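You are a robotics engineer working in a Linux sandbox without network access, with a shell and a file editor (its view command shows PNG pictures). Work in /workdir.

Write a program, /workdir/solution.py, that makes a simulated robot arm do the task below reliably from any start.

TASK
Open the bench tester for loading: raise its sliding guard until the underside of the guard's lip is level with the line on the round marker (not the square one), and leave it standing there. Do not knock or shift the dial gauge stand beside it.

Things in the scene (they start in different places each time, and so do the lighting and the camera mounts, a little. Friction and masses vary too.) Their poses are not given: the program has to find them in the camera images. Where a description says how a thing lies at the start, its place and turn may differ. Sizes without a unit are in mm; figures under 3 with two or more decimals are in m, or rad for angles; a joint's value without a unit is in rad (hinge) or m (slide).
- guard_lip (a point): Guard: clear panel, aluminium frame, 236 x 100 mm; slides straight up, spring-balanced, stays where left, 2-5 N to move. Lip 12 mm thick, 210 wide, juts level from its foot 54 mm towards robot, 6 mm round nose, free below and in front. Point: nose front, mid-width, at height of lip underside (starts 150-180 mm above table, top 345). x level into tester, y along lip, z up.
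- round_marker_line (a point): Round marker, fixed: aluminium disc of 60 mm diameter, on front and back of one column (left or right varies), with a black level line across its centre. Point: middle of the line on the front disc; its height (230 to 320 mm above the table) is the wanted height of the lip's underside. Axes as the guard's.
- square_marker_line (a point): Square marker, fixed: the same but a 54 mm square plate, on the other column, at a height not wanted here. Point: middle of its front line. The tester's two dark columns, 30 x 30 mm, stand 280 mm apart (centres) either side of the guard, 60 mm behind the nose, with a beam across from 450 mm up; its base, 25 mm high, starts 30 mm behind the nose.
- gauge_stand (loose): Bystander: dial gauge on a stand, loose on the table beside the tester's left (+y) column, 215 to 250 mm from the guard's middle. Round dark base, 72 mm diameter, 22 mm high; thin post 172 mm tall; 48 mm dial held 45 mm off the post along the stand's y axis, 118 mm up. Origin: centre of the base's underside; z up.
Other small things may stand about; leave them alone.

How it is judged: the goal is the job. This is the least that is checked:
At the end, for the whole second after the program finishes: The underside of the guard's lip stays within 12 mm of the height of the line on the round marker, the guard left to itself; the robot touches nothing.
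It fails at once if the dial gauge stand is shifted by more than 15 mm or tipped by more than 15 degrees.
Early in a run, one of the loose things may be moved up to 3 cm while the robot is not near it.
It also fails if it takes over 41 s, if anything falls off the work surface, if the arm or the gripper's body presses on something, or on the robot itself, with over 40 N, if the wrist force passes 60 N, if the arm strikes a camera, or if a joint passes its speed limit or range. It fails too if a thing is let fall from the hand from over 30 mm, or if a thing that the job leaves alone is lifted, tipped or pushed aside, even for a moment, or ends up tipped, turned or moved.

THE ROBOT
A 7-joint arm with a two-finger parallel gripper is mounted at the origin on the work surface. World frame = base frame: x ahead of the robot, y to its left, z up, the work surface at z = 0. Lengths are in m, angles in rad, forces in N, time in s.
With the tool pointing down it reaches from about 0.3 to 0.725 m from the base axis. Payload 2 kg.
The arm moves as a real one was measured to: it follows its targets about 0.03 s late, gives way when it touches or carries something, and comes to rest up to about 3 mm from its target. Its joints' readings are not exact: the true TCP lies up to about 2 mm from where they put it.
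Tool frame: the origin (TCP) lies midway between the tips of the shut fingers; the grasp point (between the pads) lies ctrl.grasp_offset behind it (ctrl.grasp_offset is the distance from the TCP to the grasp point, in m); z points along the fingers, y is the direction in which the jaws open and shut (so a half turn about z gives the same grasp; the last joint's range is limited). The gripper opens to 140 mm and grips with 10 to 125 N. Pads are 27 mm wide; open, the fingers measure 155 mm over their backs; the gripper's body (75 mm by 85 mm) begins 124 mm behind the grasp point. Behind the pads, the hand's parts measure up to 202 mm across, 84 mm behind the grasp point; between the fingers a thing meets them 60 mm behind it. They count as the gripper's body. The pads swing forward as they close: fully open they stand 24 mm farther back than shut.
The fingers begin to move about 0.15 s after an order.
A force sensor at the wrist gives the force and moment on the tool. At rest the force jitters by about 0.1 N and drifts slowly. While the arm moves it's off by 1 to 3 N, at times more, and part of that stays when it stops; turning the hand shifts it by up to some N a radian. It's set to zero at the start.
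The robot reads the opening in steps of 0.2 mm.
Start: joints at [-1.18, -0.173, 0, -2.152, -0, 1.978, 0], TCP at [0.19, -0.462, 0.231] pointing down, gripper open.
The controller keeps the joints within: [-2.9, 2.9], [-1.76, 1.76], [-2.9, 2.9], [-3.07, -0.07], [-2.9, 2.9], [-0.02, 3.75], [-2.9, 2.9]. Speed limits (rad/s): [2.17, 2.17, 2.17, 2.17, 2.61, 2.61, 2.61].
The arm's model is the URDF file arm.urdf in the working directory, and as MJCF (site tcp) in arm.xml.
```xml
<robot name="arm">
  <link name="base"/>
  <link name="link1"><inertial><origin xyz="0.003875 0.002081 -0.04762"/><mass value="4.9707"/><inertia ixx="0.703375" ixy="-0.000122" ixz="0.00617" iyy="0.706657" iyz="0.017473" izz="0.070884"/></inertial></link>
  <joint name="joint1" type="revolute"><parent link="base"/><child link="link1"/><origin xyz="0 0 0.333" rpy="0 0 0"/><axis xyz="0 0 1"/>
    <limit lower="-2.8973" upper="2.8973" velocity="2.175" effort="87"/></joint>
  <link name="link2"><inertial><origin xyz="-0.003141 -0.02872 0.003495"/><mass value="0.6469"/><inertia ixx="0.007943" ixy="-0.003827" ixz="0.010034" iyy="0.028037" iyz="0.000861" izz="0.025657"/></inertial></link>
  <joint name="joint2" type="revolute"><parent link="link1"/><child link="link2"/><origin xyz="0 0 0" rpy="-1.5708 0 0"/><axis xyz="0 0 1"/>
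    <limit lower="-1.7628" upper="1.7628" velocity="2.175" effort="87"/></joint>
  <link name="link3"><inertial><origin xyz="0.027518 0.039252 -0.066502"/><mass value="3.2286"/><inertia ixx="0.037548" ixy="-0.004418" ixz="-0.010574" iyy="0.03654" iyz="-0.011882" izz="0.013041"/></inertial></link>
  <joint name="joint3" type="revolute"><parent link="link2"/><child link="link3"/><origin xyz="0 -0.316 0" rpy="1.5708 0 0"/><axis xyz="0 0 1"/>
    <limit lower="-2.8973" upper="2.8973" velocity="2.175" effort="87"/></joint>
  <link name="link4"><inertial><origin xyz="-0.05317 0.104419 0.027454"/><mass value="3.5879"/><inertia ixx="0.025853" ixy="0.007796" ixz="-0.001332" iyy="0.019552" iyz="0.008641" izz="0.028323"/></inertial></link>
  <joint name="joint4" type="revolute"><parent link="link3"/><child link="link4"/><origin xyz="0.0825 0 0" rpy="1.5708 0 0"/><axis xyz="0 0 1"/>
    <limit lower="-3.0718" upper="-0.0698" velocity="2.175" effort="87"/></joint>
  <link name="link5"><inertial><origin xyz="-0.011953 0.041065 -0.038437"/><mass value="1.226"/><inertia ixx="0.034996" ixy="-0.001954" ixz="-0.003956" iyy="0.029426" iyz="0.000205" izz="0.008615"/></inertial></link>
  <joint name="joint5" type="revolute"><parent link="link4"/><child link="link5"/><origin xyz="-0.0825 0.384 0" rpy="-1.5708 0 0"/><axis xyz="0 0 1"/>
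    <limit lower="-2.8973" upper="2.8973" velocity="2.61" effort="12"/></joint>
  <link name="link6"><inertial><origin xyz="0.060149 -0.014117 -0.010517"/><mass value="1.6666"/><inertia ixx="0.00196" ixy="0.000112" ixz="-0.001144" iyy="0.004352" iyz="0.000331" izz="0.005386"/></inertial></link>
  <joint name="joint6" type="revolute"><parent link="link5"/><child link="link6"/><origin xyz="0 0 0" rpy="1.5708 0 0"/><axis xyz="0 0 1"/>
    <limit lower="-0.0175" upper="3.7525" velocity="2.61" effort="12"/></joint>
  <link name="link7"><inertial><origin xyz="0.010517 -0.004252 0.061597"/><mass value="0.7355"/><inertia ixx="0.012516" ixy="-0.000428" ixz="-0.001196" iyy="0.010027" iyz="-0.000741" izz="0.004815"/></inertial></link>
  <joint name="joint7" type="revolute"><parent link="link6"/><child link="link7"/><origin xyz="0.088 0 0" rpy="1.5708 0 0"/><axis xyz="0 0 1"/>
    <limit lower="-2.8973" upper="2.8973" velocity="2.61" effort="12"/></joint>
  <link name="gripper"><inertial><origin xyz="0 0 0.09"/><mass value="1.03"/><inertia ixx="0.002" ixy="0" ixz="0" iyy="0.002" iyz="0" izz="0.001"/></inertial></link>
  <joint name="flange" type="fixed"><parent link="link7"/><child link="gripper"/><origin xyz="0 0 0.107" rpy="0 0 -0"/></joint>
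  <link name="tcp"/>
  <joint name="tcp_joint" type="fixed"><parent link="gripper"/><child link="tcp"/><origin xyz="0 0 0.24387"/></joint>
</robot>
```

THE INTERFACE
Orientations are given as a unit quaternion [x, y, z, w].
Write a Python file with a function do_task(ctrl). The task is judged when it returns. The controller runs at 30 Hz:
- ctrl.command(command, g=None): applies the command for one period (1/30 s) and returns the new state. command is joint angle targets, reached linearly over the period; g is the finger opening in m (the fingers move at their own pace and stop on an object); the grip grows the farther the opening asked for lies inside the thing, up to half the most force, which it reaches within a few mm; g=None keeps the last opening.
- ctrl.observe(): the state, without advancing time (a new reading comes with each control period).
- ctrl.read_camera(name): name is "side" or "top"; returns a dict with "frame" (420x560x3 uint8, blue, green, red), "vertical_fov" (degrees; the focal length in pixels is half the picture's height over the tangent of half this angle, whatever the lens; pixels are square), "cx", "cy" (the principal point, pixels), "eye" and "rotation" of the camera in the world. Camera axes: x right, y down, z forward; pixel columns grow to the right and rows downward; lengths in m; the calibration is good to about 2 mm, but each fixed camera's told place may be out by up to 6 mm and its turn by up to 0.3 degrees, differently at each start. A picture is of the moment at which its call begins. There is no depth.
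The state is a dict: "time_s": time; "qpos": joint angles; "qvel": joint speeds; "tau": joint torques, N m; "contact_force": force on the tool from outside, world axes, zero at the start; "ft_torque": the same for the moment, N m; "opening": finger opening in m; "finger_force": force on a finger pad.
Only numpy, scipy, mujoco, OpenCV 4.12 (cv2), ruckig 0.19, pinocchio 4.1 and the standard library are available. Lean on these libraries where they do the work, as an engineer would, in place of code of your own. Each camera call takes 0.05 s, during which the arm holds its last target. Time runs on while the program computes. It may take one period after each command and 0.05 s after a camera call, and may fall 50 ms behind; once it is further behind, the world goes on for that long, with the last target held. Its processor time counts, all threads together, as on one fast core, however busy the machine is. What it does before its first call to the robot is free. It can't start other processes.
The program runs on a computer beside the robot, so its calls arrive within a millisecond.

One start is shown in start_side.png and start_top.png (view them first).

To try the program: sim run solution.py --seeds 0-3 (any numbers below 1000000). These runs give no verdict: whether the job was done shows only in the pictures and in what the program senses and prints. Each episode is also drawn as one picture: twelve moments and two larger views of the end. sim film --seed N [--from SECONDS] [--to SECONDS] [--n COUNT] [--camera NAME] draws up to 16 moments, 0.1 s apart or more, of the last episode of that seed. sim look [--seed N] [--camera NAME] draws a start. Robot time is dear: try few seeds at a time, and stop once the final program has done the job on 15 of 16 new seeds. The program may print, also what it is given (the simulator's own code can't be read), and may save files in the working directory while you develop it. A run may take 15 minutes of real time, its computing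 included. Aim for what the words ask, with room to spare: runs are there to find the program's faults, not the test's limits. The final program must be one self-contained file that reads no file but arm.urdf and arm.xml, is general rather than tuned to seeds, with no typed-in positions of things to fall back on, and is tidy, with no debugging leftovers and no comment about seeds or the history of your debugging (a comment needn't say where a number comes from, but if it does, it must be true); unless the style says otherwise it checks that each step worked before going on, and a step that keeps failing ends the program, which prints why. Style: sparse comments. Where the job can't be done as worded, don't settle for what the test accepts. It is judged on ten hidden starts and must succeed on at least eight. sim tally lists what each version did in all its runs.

View /workdir/start_side.png

View /workdir/start_top.png

```bash
cd /workdir; ls -la; cat arm.xml; sim --help; nproc
```

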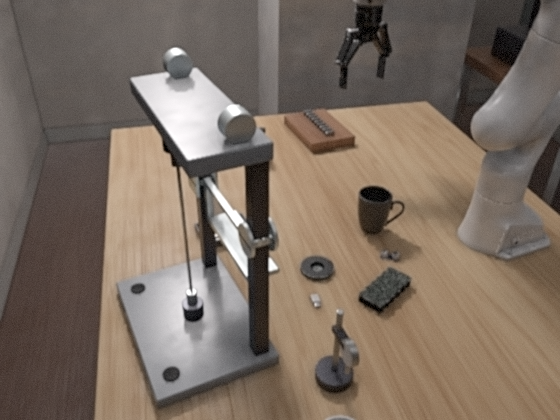

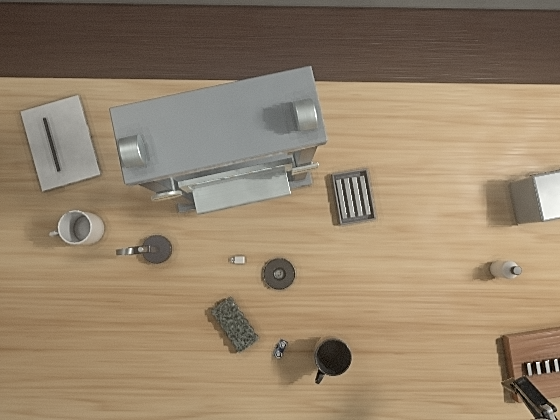

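```text
total 648
drwxr-xr-x  3 agent agent   4096 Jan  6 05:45 .
drwxr-xr-x 23 root  root    4096 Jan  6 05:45 ..
-rw-r--r--  1 agent agent   3564 Jan  1  1970 arm.urdf
-rw-r--r--  1 agent agent   2535 Jan  1  1970 arm.xml
drwxr-xr-x  2 agent agent   4096 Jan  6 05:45 pics
-rw-r--r--  1 agent agent 333703 Jan  1  1970 start_side.png
-rw-r--r--  1 agent agent 306946 Jan  1  1970 start_top.png
<mujoco model="arm">
  <compiler angle="radian" eulerseq="XYZ"/>
  <worldbody>
    <body name="link1" pos="0 0 0.333" euler="0 0 0">
      <joint name="joint1" axis="0 0 1" range="-2.8973 2.8973" armature="0.123"/>
      <inertial pos="0.003875 0.002081 -0.04762" mass="4.9707" fullinertia="0.703375 0.706657 0.070884 -0.000122 0.00617 0.017473"/>
      <body name="link2" pos="0 0 0" euler="-1.5708 0 0">
        <joint name="joint2" axis="0 0 1" range="-1.7628 1.7628" armature="0.0255"/>
        <inertial pos="-0.003141 -0.02872 0.003495" mass="0.6469" fullinertia="0.007943 0.028037 0.025657 -0.003827 0.010034 0.000861"/>
        <body name="link3" pos="0 -0.316 0" euler="1.5708 0 0">
          <joint name="joint3" axis="0 0 1" range="-2.8973 2.8973" armature="0.111"/>
          <inertial pos="0.027518 0.039252 -0.066502" mass="3.2286" fullinertia="0.037548 0.03654 0.013041 -0.004418 -0.010574 -0.011882"/>
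          <body name="link4" pos="0.0825 0 0" euler="1.5708 0 0">
            <joint name="joint4" axis="0 0 1" range="-3.0718 -0.0698" armature="0.152"/>
            <inertial pos="-0.05317 0.104419 0.027454" mass="3.5879" fullinertia="0.025853 0.019552 0.028323 0.007796 -0.001332 0.008641"/>
            <body name="link5" pos="-0.0825 0.384 0" euler="-1.5708 0 0">
              <joint name="joint5" axis="0 0 1" range="-2.8973 2.8973" armature="0.0913"/>
              <inertial pos="-0.011953 0.041065 -0.038437" mass="1.226" fullinertia="0.034996 0.029426 0.008615 -0.001954 -0.003956 0.000205"/>
              <body name="link6" pos="0 0 0" euler="1.5708 0 0">
                <joint name="joint6" axis="0 0 1" range="-0.0175 3.7525" armature="0.111"/>
                <inertial pos="0.060149 -0.014117 -0.010517" mass="1.6666" fullinertia="0.00196 0.004352 0.005386 0.000112 -0.001144 0.000331"/>
                <body name="link7" pos="0.088 0 0" euler="1.5708 0 0">
                  <joint name="joint7" axis="0 0 1" range="-2.8973 2.8973" armature="0.0353"/>
                  <inertial pos="0.010517 -0.004252 0.061597" mass="0.7355" fullinertia="0.012516 0.010027 0.004815 -0.000428 -0.001196 -0.000741"/>
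                  <body name="gripper" pos="0 0 0.107" euler="0 0 -0">
                    <inertial pos="0 0 0.090" mass="1.03" diaginertia="0.002 0.002 0.001"/>
                    <site name="tcp" pos="0 0 0.24387"/>
                  </body>
                </body>
              </body>
            </body>
          </body>
        </body>
      </body>
    </body>
  </worldbody>
</mujoco>usage: sim [-h] {run,look,film,tally} ...

positional arguments:
  {run,look,film,tally}

options:
  -h, --help            show this help message and exit
4
```

```bash
cd /workdir; sim run --help; sim look --help; sim film --help; for s in 1 2 3 4 5 6; do sim look --seed $s; done; ls pics
python3 -c "
import cv2
a=cv2.imread('start_side.png');print(a.shape)
cv2.imwrite('/tmp/a.png',cv2.resize(a[30:420,100:400],None,fx=3,fy=3,interpolation=cv2.INTER_CUBIC))
a=cv2.imread('start_top.png')
cv2.imwrite('/tmp/b.png',cv2.resize(a[50:290,90:350],None,fx=4,fy=4,interpolation=cv2.INTER_CUBIC))"
```

View /tmp/a.png

View /tmp/b.png

```text
usage: sim run [-h] [--seeds SEEDS] [--film] program

positional arguments:
  program

options:
  -h, --help     show this help message and exit
  --seeds SEEDS
  --film
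usage: sim look [-h] [--seed SEED] [--camera CAMERA]

options:
  -h, --help       show this help message and exit
  --seed SEED
  --camera CAMERA
usage: sim film [-h] [--seed SEED] [--from START] [--to STOP] [--n N]
                [--camera CAMERA]

options:
  -h, --help       show this help message and exit
  --seed SEED
  --from START
  --to STOP
  --n N
  --camera CAMERA
picture: /workdir/pics/look_1.png
picture: /workdir/pics/look_2.png
picture: /workdir/pics/look_3.png
picture: /workdir/pics/look_4.png
picture: /workdir/pics/look_5.png
picture: /workdir/pics/look_6.png
look_1.png
look_2.png
look_3.png
look_4.png
look_5.png
look_6.png
(420, 560, 3)
```

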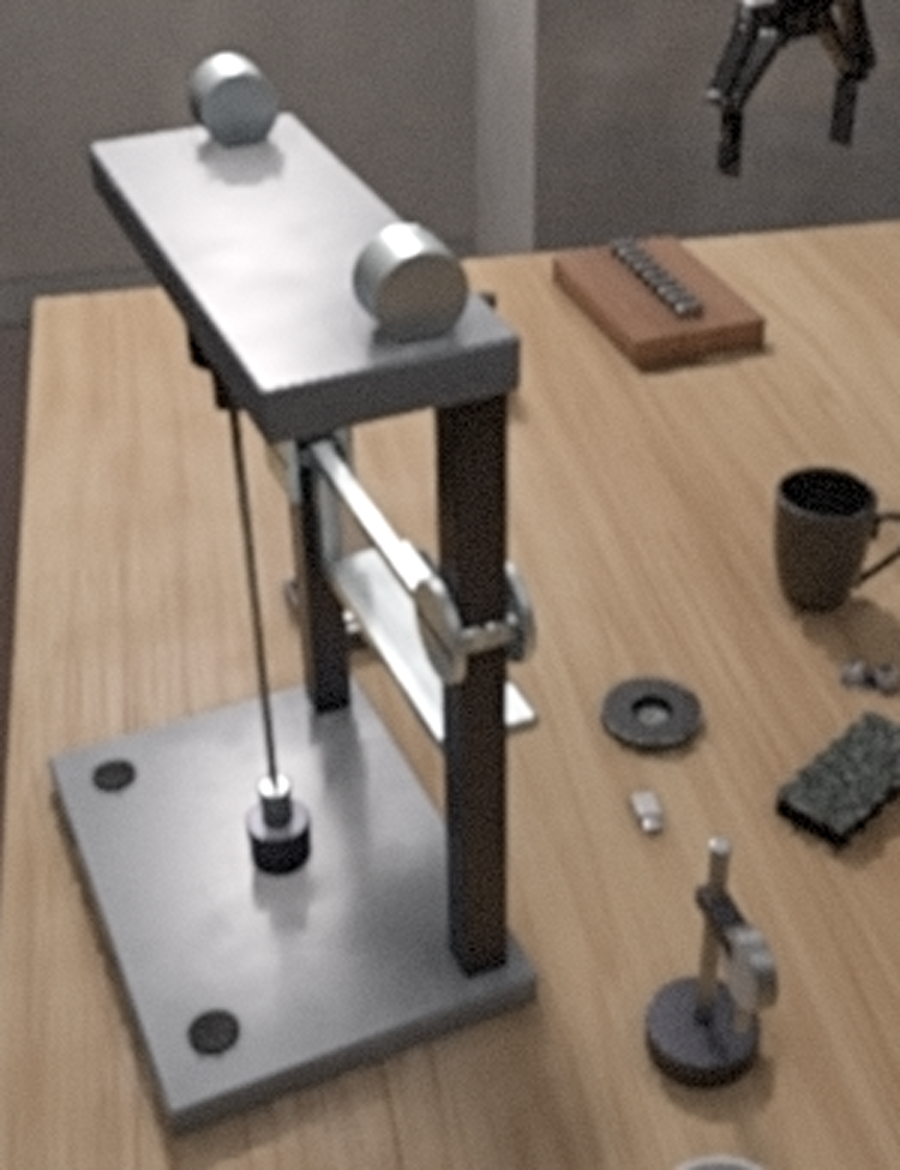

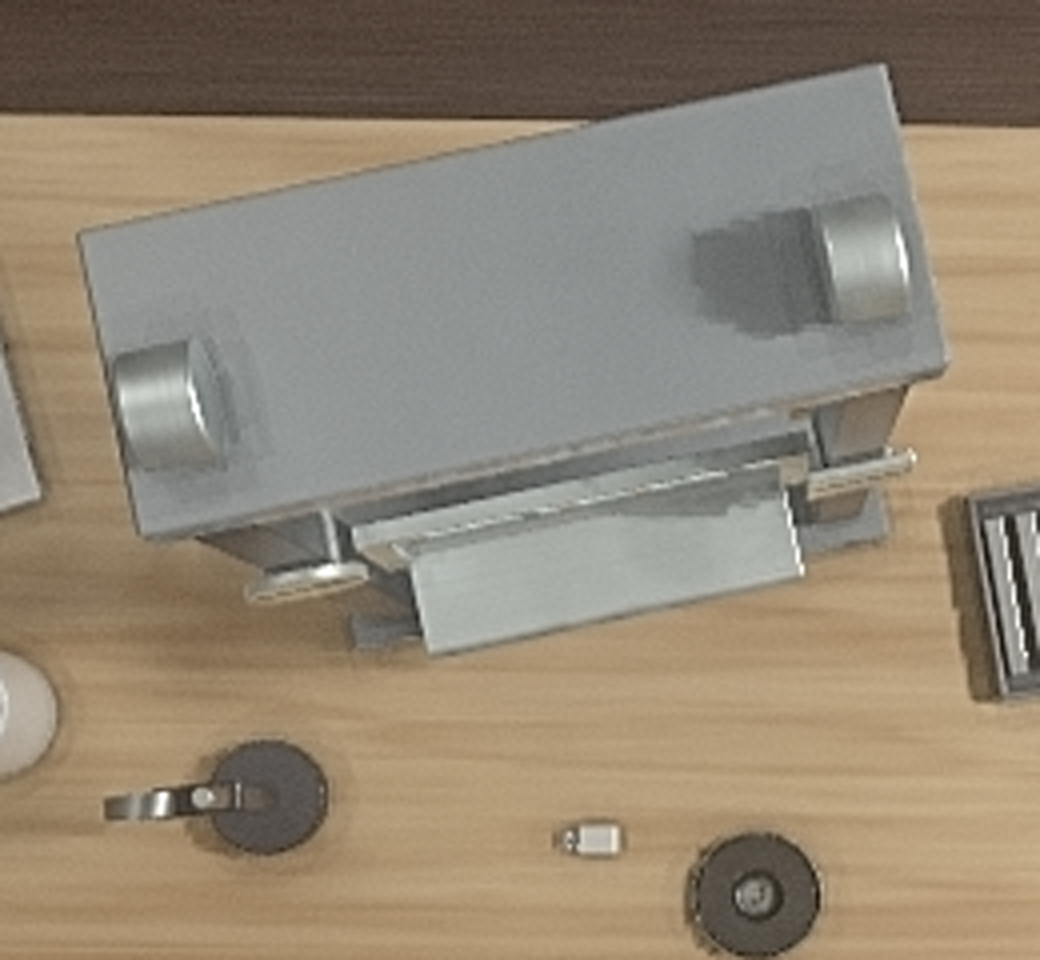

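```bash
cd /workdir; python3 -c "
import cv2,numpy as np
L=[cv2.imread(f'pics/look_{i}.png') for i in range(1,7)]
print(L[0].shape)
cv2.imwrite('/tmp/a.png',np.vstack(L[:3]));cv2.imwrite('/tmp/b.png',np.vstack(L[3:]))"
```

View /tmp/a.png

View /tmp/b.png

```text
(420, 560, 3)
```

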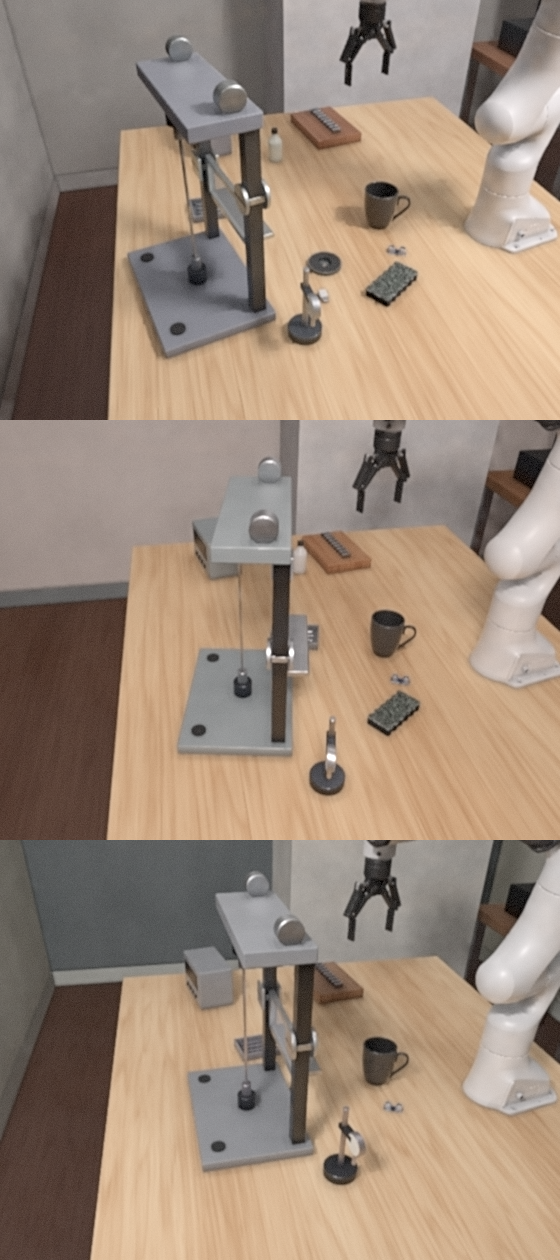

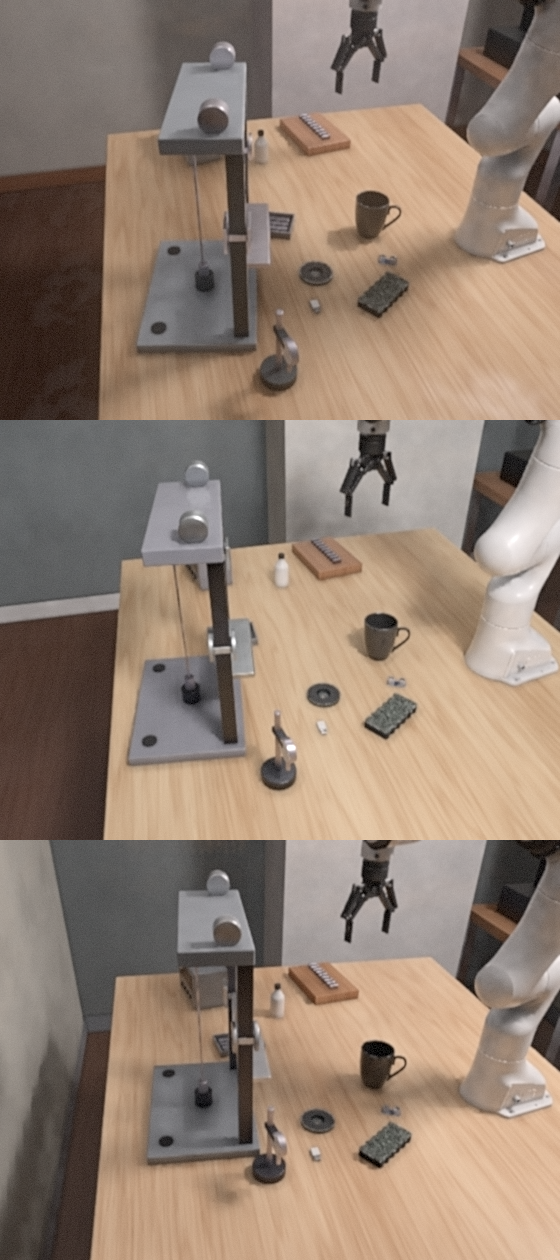

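```bash
cd /workdir; mkdir -p data; cat > cap.py <<'E'
import numpy as np, pickle, os, time
def do_task(ctrl):
    d={'side':[], 'top':[]}
    for i in range(4):
        for n in d: d[n].append(ctrl.read_camera(n))
    k=len(os.listdir('/workdir/data'))
    pickle.dump(d,open(f'/workdir/data/c{k:02d}.pkl','wb'))
    for n in d: print(n,{a:np.round(b,3).tolist() for a,b in d[n][0].items() if a!='frame'})
    print(ctrl.grasp_offset, ctrl.observe())
E
time sim run cap.py --seeds 0-7; ls data pics
```

```text
seed 0: ran (1.7 s)
  peaks (forces smoothed over 0.04 s; joint_speed as a share of its limit): {'wrist_N': 0.07, 'joint_speed': 0.0}
  printed:
    side {'vertical_fov': 42.724, 'cx': 271.548, 'cy': 202.835, 'eye': [0.774, 0.949, 0.819], 'rotation': [0.078, 0.876, -0.473, -0.052]}
    top {'vertical_fov': 42.916, 'cx': 283.54, 'cy': 216.745, 'eye': [0.511, 0.013, 1.333], 'rotation': [-0.704, 0.709, -0.023, 0.022]}
    0.0188 {'time_s': 0.4, 'qpos': array([-1.17998646e+00, -1.74128381e-01,  3.56227581e-05, -2.15386827e+00,
           -2.20020735e-05,  1.97776245e+00, -5.57376548e-05]), 'qvel': array([ 2.01527209e-04,  5.09737101e-05,  5.27205032e-04, -1.80373124e-04,
           -4.90218648e-05, -1.59418284e-04, -1.25895338e-03]), 'tau': array([-6.08360685e-03, -2.57538883e+01, -1.97572165e-01,  2.47717378e+01,
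            6.49532574e-01,  2.94870366e+00, -6.00667192e-02]), 'contact_force': array([0.04022388, 0.10206252, 0.1477425 ]), 'ft_torque': array([-0.01000282,  0.00393532, -0.00675819]), 'finger_force': 0.0, 'opening': 0.13995}
seed 1: ran (1.7 s)
  peaks (forces smoothed over 0.04 s; joint_speed as a share of its limit): {'wrist_N': 0.07, 'joint_speed': 0.0}
  printed:
    side {'vertical_fov': 42.724, 'cx': 271.548, 'cy': 202.835, 'eye': [0.773, 0.964, 0.834], 'rotation': [0.099, 0.876, -0.47, -0.042]}
    top {'vertical_fov': 42.916, 'cx': 283.54, 'cy': 216.745, 'eye': [0.494, 0.024, 1.354], 'rotation': [-0.699, 0.714, -0.026, 0.027]}
    0.0188 {'time_s': 0.4, 'qpos': array([-1.18000891e+00, -1.74108003e-01,  6.14930987e-06, -2.15389462e+00,
           -5.93173755e-05,  1.97773377e+00,  3.81468595e-05]), 'qvel': array([ 0.00020976, -0.00061666,  0.00012108,  0.00020054,  0.00103448,
            0.00059375, -0.00036217]), 'tau': array([-1.28113062e-02, -2.57444035e+01, -1.68382881e-01,  2.47897732e+01,
            6.67560340e-01,  2.91207706e+00, -7.94874622e-02]), 'contact_force': array([ 0.19877843,  0.03650041, -0.00125206]), 'ft_torque': array([0.00855269, 0.00261507, 0.00800447]), 'finger_force': 0.0, 'opening': 0.13995}
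seed 2: ran (1.7 s)
  peaks (forces smoothed over 0.04 s; joint_speed as a share of its limit): {'wrist_N': 0.07, 'joint_speed': 0.0}
  printed:
    side {'vertical_fov': 42.724, 'cx': 271.548, 'cy': 202.835, 'eye': [0.769, 0.968, 0.855], 'rotation': [0.075, 0.881, -0.465, -0.042]}
    top {'vertical_fov': 42.916, 'cx': 283.54, 'cy': 216.745, 'eye': [0.505, 0.041, 1.36], 'rotation': [0.712, -0.701, 0.033, -0.015]}
    0.0188 {'time_s': 0.4, 'qpos': array([-1.17997329e+00, -1.74063786e-01,  1.52644796e-05, -2.15390466e+00,
           -7.10168606e-05,  1.97776160e+00, -6.25097270e-05]), 'qvel': array([ 2.75078441e-04,  1.04755773e-03,  3.83675946e-04,  4.70695486e-04,
           -5.72960193e-04, -2.08327780e-05,  2.53122306e-04]), 'tau': array([-2.06622669e-02, -2.57558692e+01, -2.13165722e-01,  2.47987553e+01,
            6.10397182e-01,  2.90529668e+00, -2.82784284e-02]), 'contact_force': array([ 0.1768152 , -0.11416683,  0.09432632]), 'ft_torque': array([-0.01239677, -0.00949773,  0.00514303]), 'finger_force': 0.0, 'opening': 0.13995}
seed 3: ran (1.7 s)
  peaks (forces smoothed over 0.04 s; joint_speed as a share of its limit): {'wrist_N': 0.07, 'joint_speed': 0.0}
  printed:
    side {'vertical_fov': 42.724, 'cx': 271.548, 'cy': 202.835, 'eye': [0.753, 0.973, 0.82], 'rotation': [0.079, 0.87, -0.485, -0.048]}
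    top {'vertical_fov': 42.916, 'cx': 283.54, 'cy': 216.745, 'eye': [0.518, 0.024, 1.36], 'rotation': [0.715, -0.699, 0.01, -0.017]}
    0.0188 {'time_s': 0.4, 'qpos': array([-1.17997151e+00, -1.74149203e-01,  5.01460522e-05, -2.15391722e+00,
           -5.47536680e-05,  1.97777927e+00, -1.93290454e-05]), 'qvel': array([-6.11171384e-04,  2.65153583e-04, -5.55725019e-05,  1.21394443e-03,
            2.64480620e-05,  1.63706451e-03,  1.74912295e-04]), 'tau': array([-1.53000949e-02, -2.57284282e+01, -1.85123846e-01,  2.48006499e+01,
            6.37524666e-01,  2.91641967e+00, -6.86159608e-02]), 'contact_force': array([-0.06968916, -0.13289861,  0.06928213]), 'ft_torque': array([-0.00643003, -0.01059431, -0.00725698]), 'finger_force': 0.0, 'opening': 0.13995}
seed 4: ran (1.7 s)
  peaks (forces smoothed over 0.04 s; joint_speed as a share of its limit): {'wrist_N': 0.07, 'joint_speed': 0.0}
  printed:
    side {'vertical_fov': 42.724, 'cx': 271.548, 'cy': 202.835, 'eye': [0.789, 0.937, 0.848], 'rotation': [0.102, 0.877, -0.466, -0.058]}
    top {'vertical_fov': 42.916, 'cx': 283.54, 'cy': 216.745, 'eye': [0.495, 0.011, 1.358], 'rotation': [0.711, -0.702, 0.022, -0.033]}
    0.0188 {'time_s': 0.4, 'qpos': array([-1.18003521e+00, -1.74132309e-01,  3.11807292e-05, -2.15387055e+00,
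           -2.69268029e-05,  1.97776616e+00,  2.63509988e-05]), 'qvel': array([-4.62454601e-04, -1.00796579e-04,  3.46300890e-04,  9.09814178e-04,
            1.13734315e-05,  2.64198873e-05, -7.24204027e-05]), 'tau': array([ 4.60686089e-03, -2.57250202e+01, -2.30952464e-01,  2.48210049e+01,
            6.43965980e-01,  2.88658225e+00, -6.35831251e-02]), 'contact_force': array([ 0.00552184, -0.05616049,  0.13385222]), 'ft_torque': array([-0.00299541, -0.01667669,  0.0016155 ]), 'finger_force': 0.0, 'opening': 0.13995}
seed 5: ran (1.7 s)
  peaks (forces smoothed over 0.04 s; joint_speed as a share of its limit): {'wrist_N': 0.07, 'joint_speed': 0.0}
  printed:
    side {'vertical_fov': 42.724, 'cx': 271.548, 'cy': 202.835, 'eye': [0.756, 0.96, 0.839], 'rotation': [0.094, 0.873, -0.476, -0.039]}
    top {'vertical_fov': 42.916, 'cx': 283.54, 'cy': 216.745, 'eye': [0.504, 0.036, 1.345], 'rotation': [-0.701, 0.712, -0.027, 0.014]}
    0.0188 {'time_s': 0.4, 'qpos': array([-1.17996788e+00, -1.74089895e-01,  4.38662249e-05, -2.15390210e+00,
           -3.59260120e-05,  1.97772962e+00, -3.26711426e-05]), 'qvel': array([ 9.28603628e-04,  5.30227953e-05,  5.63207973e-04,  1.24976668e-03,
            6.46584983e-04, -1.10778193e-03, -2.44065638e-04]), 'tau': array([ 6.97218183e-03, -2.57398646e+01, -2.13145016e-01,  2.48014992e+01,
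            6.52976557e-01,  2.89232306e+00, -1.01800787e-01]), 'contact_force': array([0.07724172, 0.02166517, 0.03014987]), 'ft_torque': array([ 0.00164147, -0.00908404, -0.00702896]), 'finger_force': 0.0, 'opening': 0.13995}
seed 6: ran (1.7 s)
  peaks (forces smoothed over 0.04 s; joint_speed as a share of its limit): {'wrist_N': 0.07, 'joint_speed': 0.0}
  printed:
    side {'vertical_fov': 42.724, 'cx': 271.548, 'cy': 202.835, 'eye': [0.774, 0.95, 0.833], 'rotation': [0.084, 0.872, -0.478, -0.057]}
    top {'vertical_fov': 42.916, 'cx': 283.54, 'cy': 216.745, 'eye': [0.531, 0.01, 1.348], 'rotation': [0.711, -0.702, 0.017, -0.016]}
    0.0188 {'time_s': 0.4, 'qpos': array([-1.18000196e+00, -1.74090401e-01,  2.24225067e-05, -2.15386114e+00,
           -1.69816790e-05,  1.97775495e+00, -1.44361173e-05]), 'qvel': array([-2.97036677e-04,  7.77312853e-05, -3.34310794e-05, -3.53571594e-04,
           -4.80715636e-04, -2.82248593e-04, -4.57639817e-04]), 'tau': array([ 6.24250161e-03, -2.57472607e+01, -1.66863507e-01,  2.47942684e+01,
            6.54569653e-01,  2.90920341e+00, -4.49620507e-02]), 'contact_force': array([0.19551785, 0.0694025 , 0.0760206 ]), 'ft_torque': array([ 0.00611303,  0.00560488, -0.00315116]), 'finger_force': 0.0, 'opening': 0.13995}
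seed 7: ran (1.7 s)
  peaks (forces smoothed over 0.04 s; joint_speed as a share of its limit): {'wrist_N': 0.07, 'joint_speed': 0.0}
  printed:
    side {'vertical_fov': 42.724, 'cx': 271.548, 'cy': 202.835, 'eye': [0.755, 0.945, 0.84], 'rotation': [0.101, 0.881, -0.46, -0.039]}
    top {'vertical_fov': 42.916, 'cx': 283.54, 'cy': 216.745, 'eye': [0.491, 0.015, 1.338], 'rotation': [0.717, -0.696, 0.021, -0.032]}
    0.0188 {'time_s': 0.4, 'qpos': array([-1.18003501e+00, -1.74106807e-01,  2.31243640e-05, -2.15386308e+00,
            1.35498387e-05,  1.97776542e+00, -2.00212330e-05]), 'qvel': array([ 5.71819529e-04, -1.04314151e-03,  1.51168185e-04,  4.87456160e-04,
           -2.06933481e-05, -4.51664672e-05, -3.03091139e-04]), 'tau': array([-1.37308182e-02, -2.57383483e+01, -1.97535908e-01,  2.47788637e+01,
            6.09445296e-01,  2.88414485e+00, -6.95037251e-02]), 'contact_force': array([ 0.12696642, -0.06393011, -0.117783  ]), 'ft_torque': array([-0.012388  , -0.00146159, -0.00730582]), 'finger_force': 0.0, 'opening': 0.13995}
8 run
data:
c00.pkl
c01.pkl
c02.pkl
c03.pkl
c04.pkl
c05.pkl
c06.pkl
c07.pkl

pics:
look_1.png
look_2.png
look_3.png
look_4.png
look_5.png
look_6.png

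real	0m9.798s
user	0m0.030s
sys	0m0.013s
```

```bash
cd /workdir; cat > v.py <<'E'
import cv2,numpy as np,pickle,glob
def load(k):
    d=pickle.load(open(f'/workdir/data/c{k:02d}.pkl','rb'))
    return d
def avg(d,n): return np.mean([f['frame'] for f in d[n]],0).astype(np.uint8)
if __name__=='__main__':
    T=[cv2.resize(avg(load(k),'top')[10:270,70:400],None,fx=2.5,fy=2.5,interpolation=cv2.INTER_CUBIC) for k in range(8)]
    cv2.imwrite('/tmp/a.png',np.vstack([np.hstack(T[0:2]),np.hstack(T[2:4])]))
    cv2.imwrite('/tmp/b.png',np.vstack([np.hstack(T[4:6]),np.hstack(T[6:8])]))
    T=[cv2.resize(avg(load(k),'side')[110:310,180:330],None,fx=3,fy=3,interpolation=cv2.INTER_CUBIC) for k in range(8)]
    cv2.imwrite('/tmp/c.png',np.vstack([np.hstack(T[0:4]),np.hstack(T[4:8])]))
E
python3 v.py
```

View /tmp/a.png

View /tmp/b.png

View /tmp/c.png

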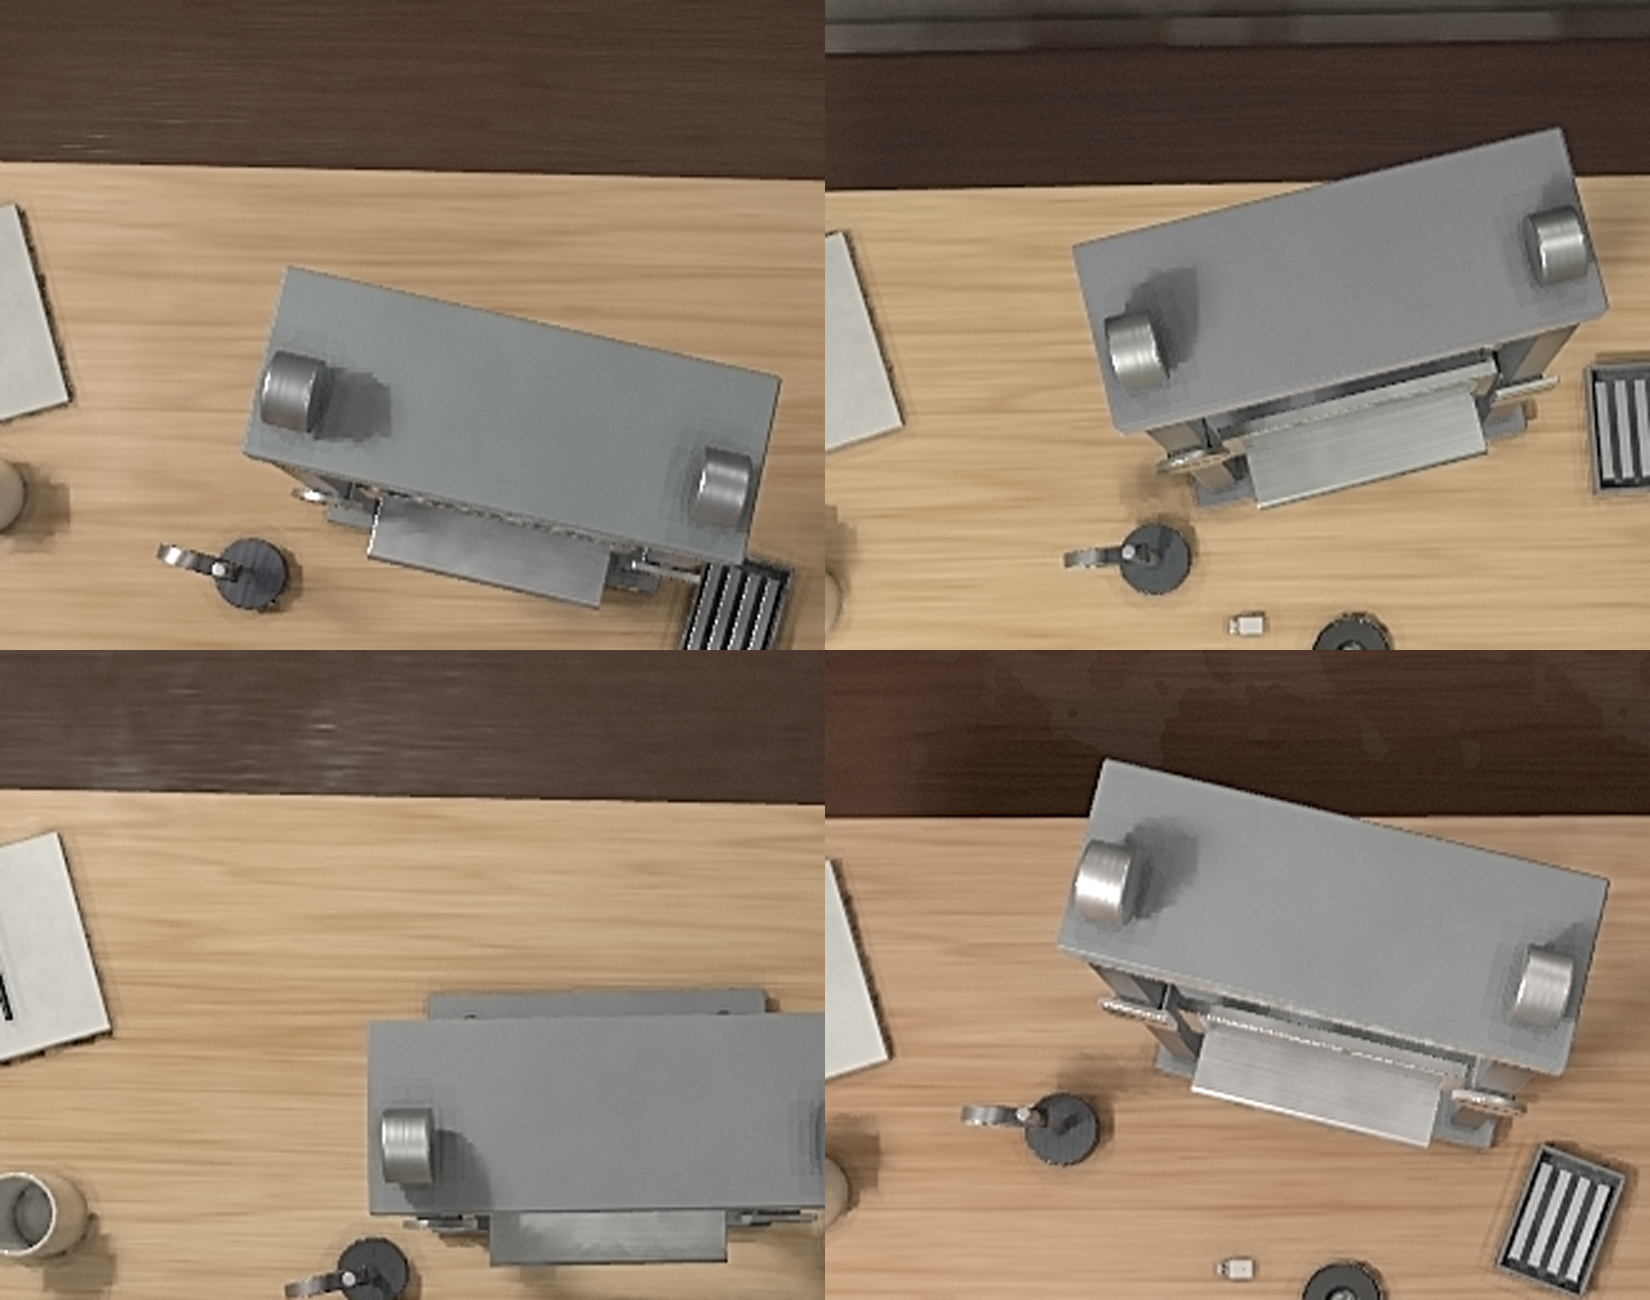

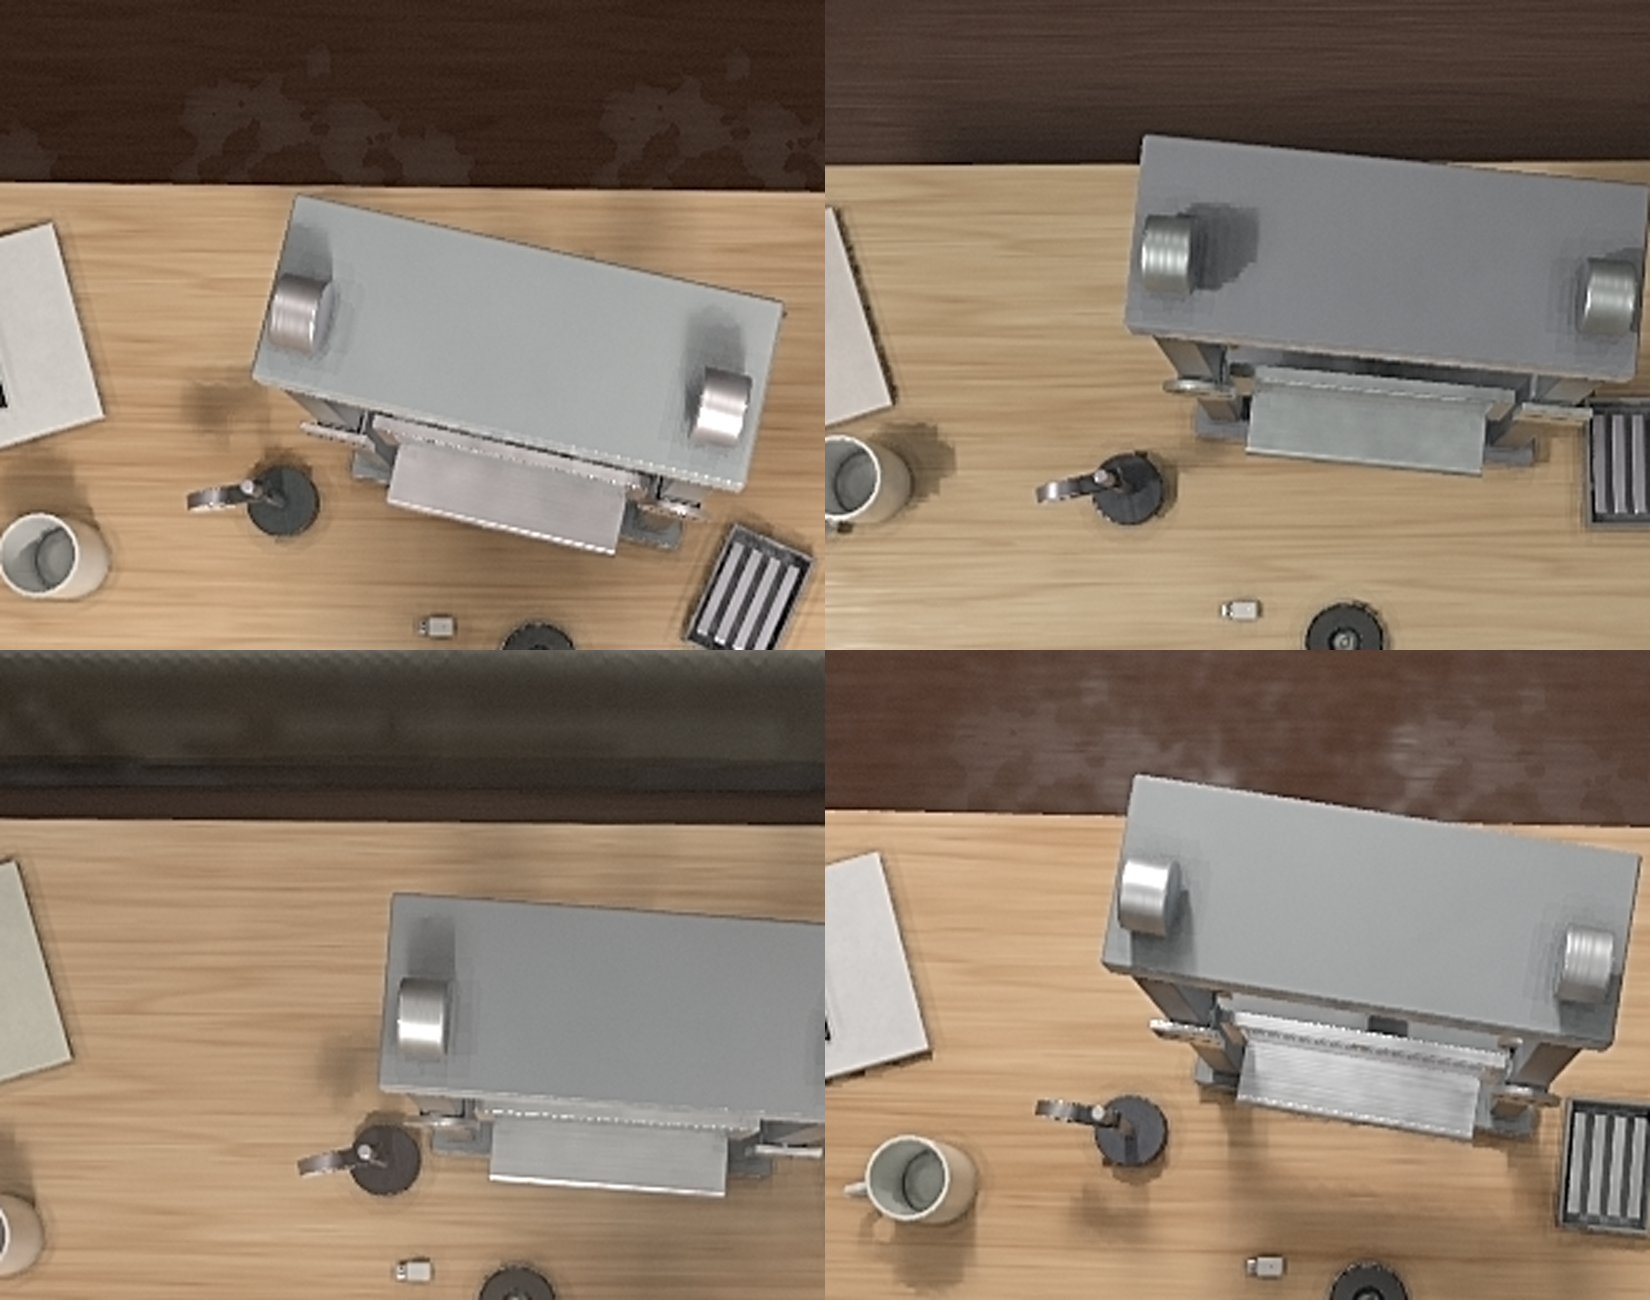

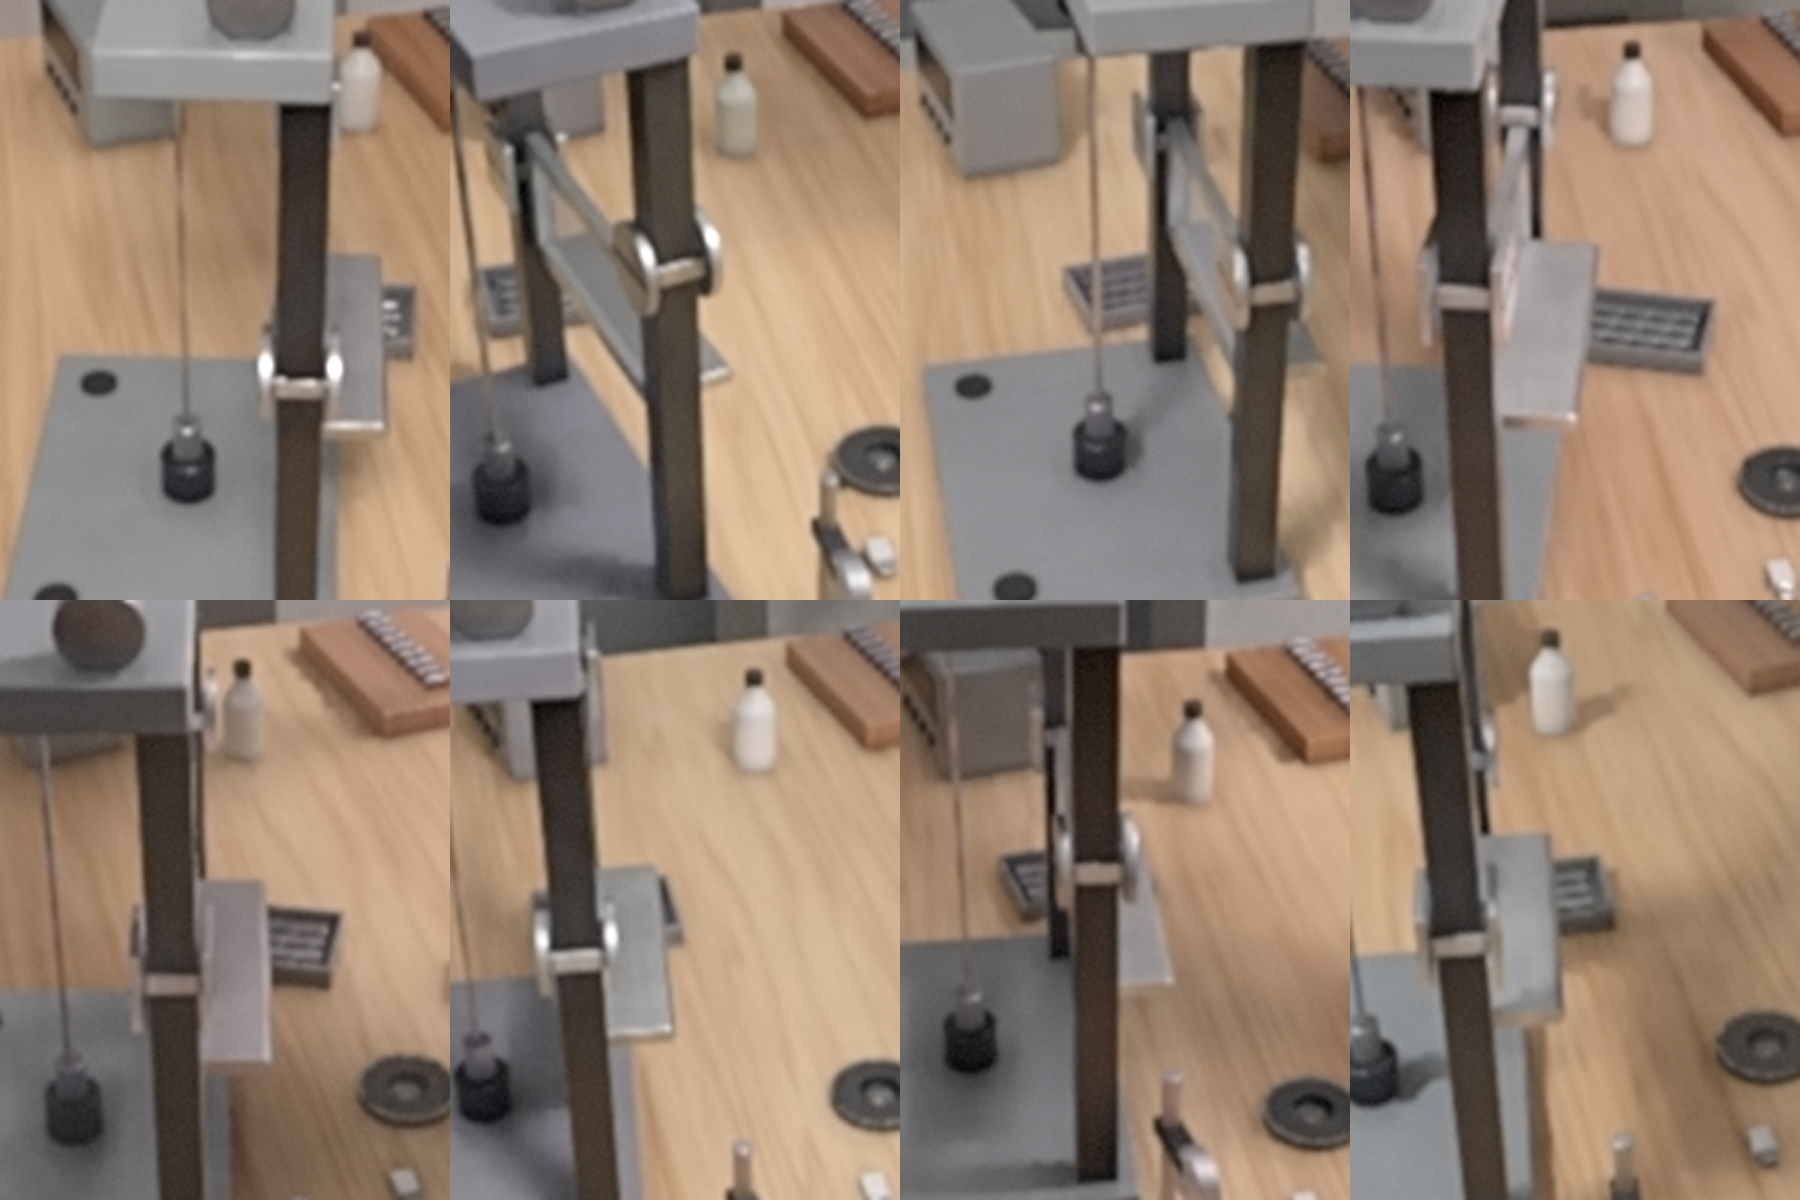

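```bash
cd /workdir; cat > cap.py <<'E'
import numpy as np, pickle
def do_task(ctrl):
    d={'side':[], 'top':[]}
    for i in range(4):
        for n in d: d[n].append(ctrl.read_camera(n))
    k=int(abs(d['side'][0]['eye'][0])*1e7)%100000
    pickle.dump(d,open(f'/workdir/data/n{k}.pkl','wb'))
    print(k)
E
sim run cap.py --seeds 8-19 > /tmp/o.txt
python3 - <<'E'
import re,os,pickle,glob,numpy as np
t=open('/tmp/o.txt').read()
for s,k in re.findall(r'seed (\d+): ran.*?printed:\s+(\d+)',t,re.S): os.rename(f'data/n{k}.pkl',f'data/s{int(s):02d}.pkl')
ex=[(0.774,0.949),(0.773,.964),(.769,.968),(.753,.973),(.789,.937),(.756,.96),(.774,.95),(.755,.945)]
ez=[.819,.834,.855,.82,.848,.839,.833,.84]
for f in sorted(glob.glob('data/c0*')):
    e=pickle.load(open(f,'rb'))['side'][0]['eye']
    s=np.argmin([np.linalg.norm(np.r_[a,b]-e) for a,b in zip(ex,ez)]); print(f,s); os.rename(f,f'data/s{s:02d}.pkl')
E
sed -i 's/c{k:02d}/s{k:02d}/' v.py; ls data
python3 - <<'E'
from v import *
T=[cv2.resize(np.hstack([avg(load(k),'side')[20:400,90:380],avg(load(k),'top')[0:380,100:440]]),None,fx=1,fy=1) for k in range(8,20)]
cv2.imwrite('/tmp/a.png',np.vstack([np.hstack(T[i:i+3]) for i in range(0,12,3)]))
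E
```

View /tmp/a.png

```text
data/c00.pkl 2
data/c01.pkl 1
data/c02.pkl 3
data/c03.pkl 0
data/c04.pkl 4
data/c05.pkl 5
data/c06.pkl 6
data/c07.pkl 7
s00.pkl
s01.pkl
s02.pkl
s03.pkl
s04.pkl
s05.pkl
s06.pkl
s07.pkl
s08.pkl
s09.pkl
s10.pkl
s11.pkl
s12.pkl
s13.pkl
s14.pkl
s15.pkl
s16.pkl
s17.pkl
s18.pkl
s19.pkl
```

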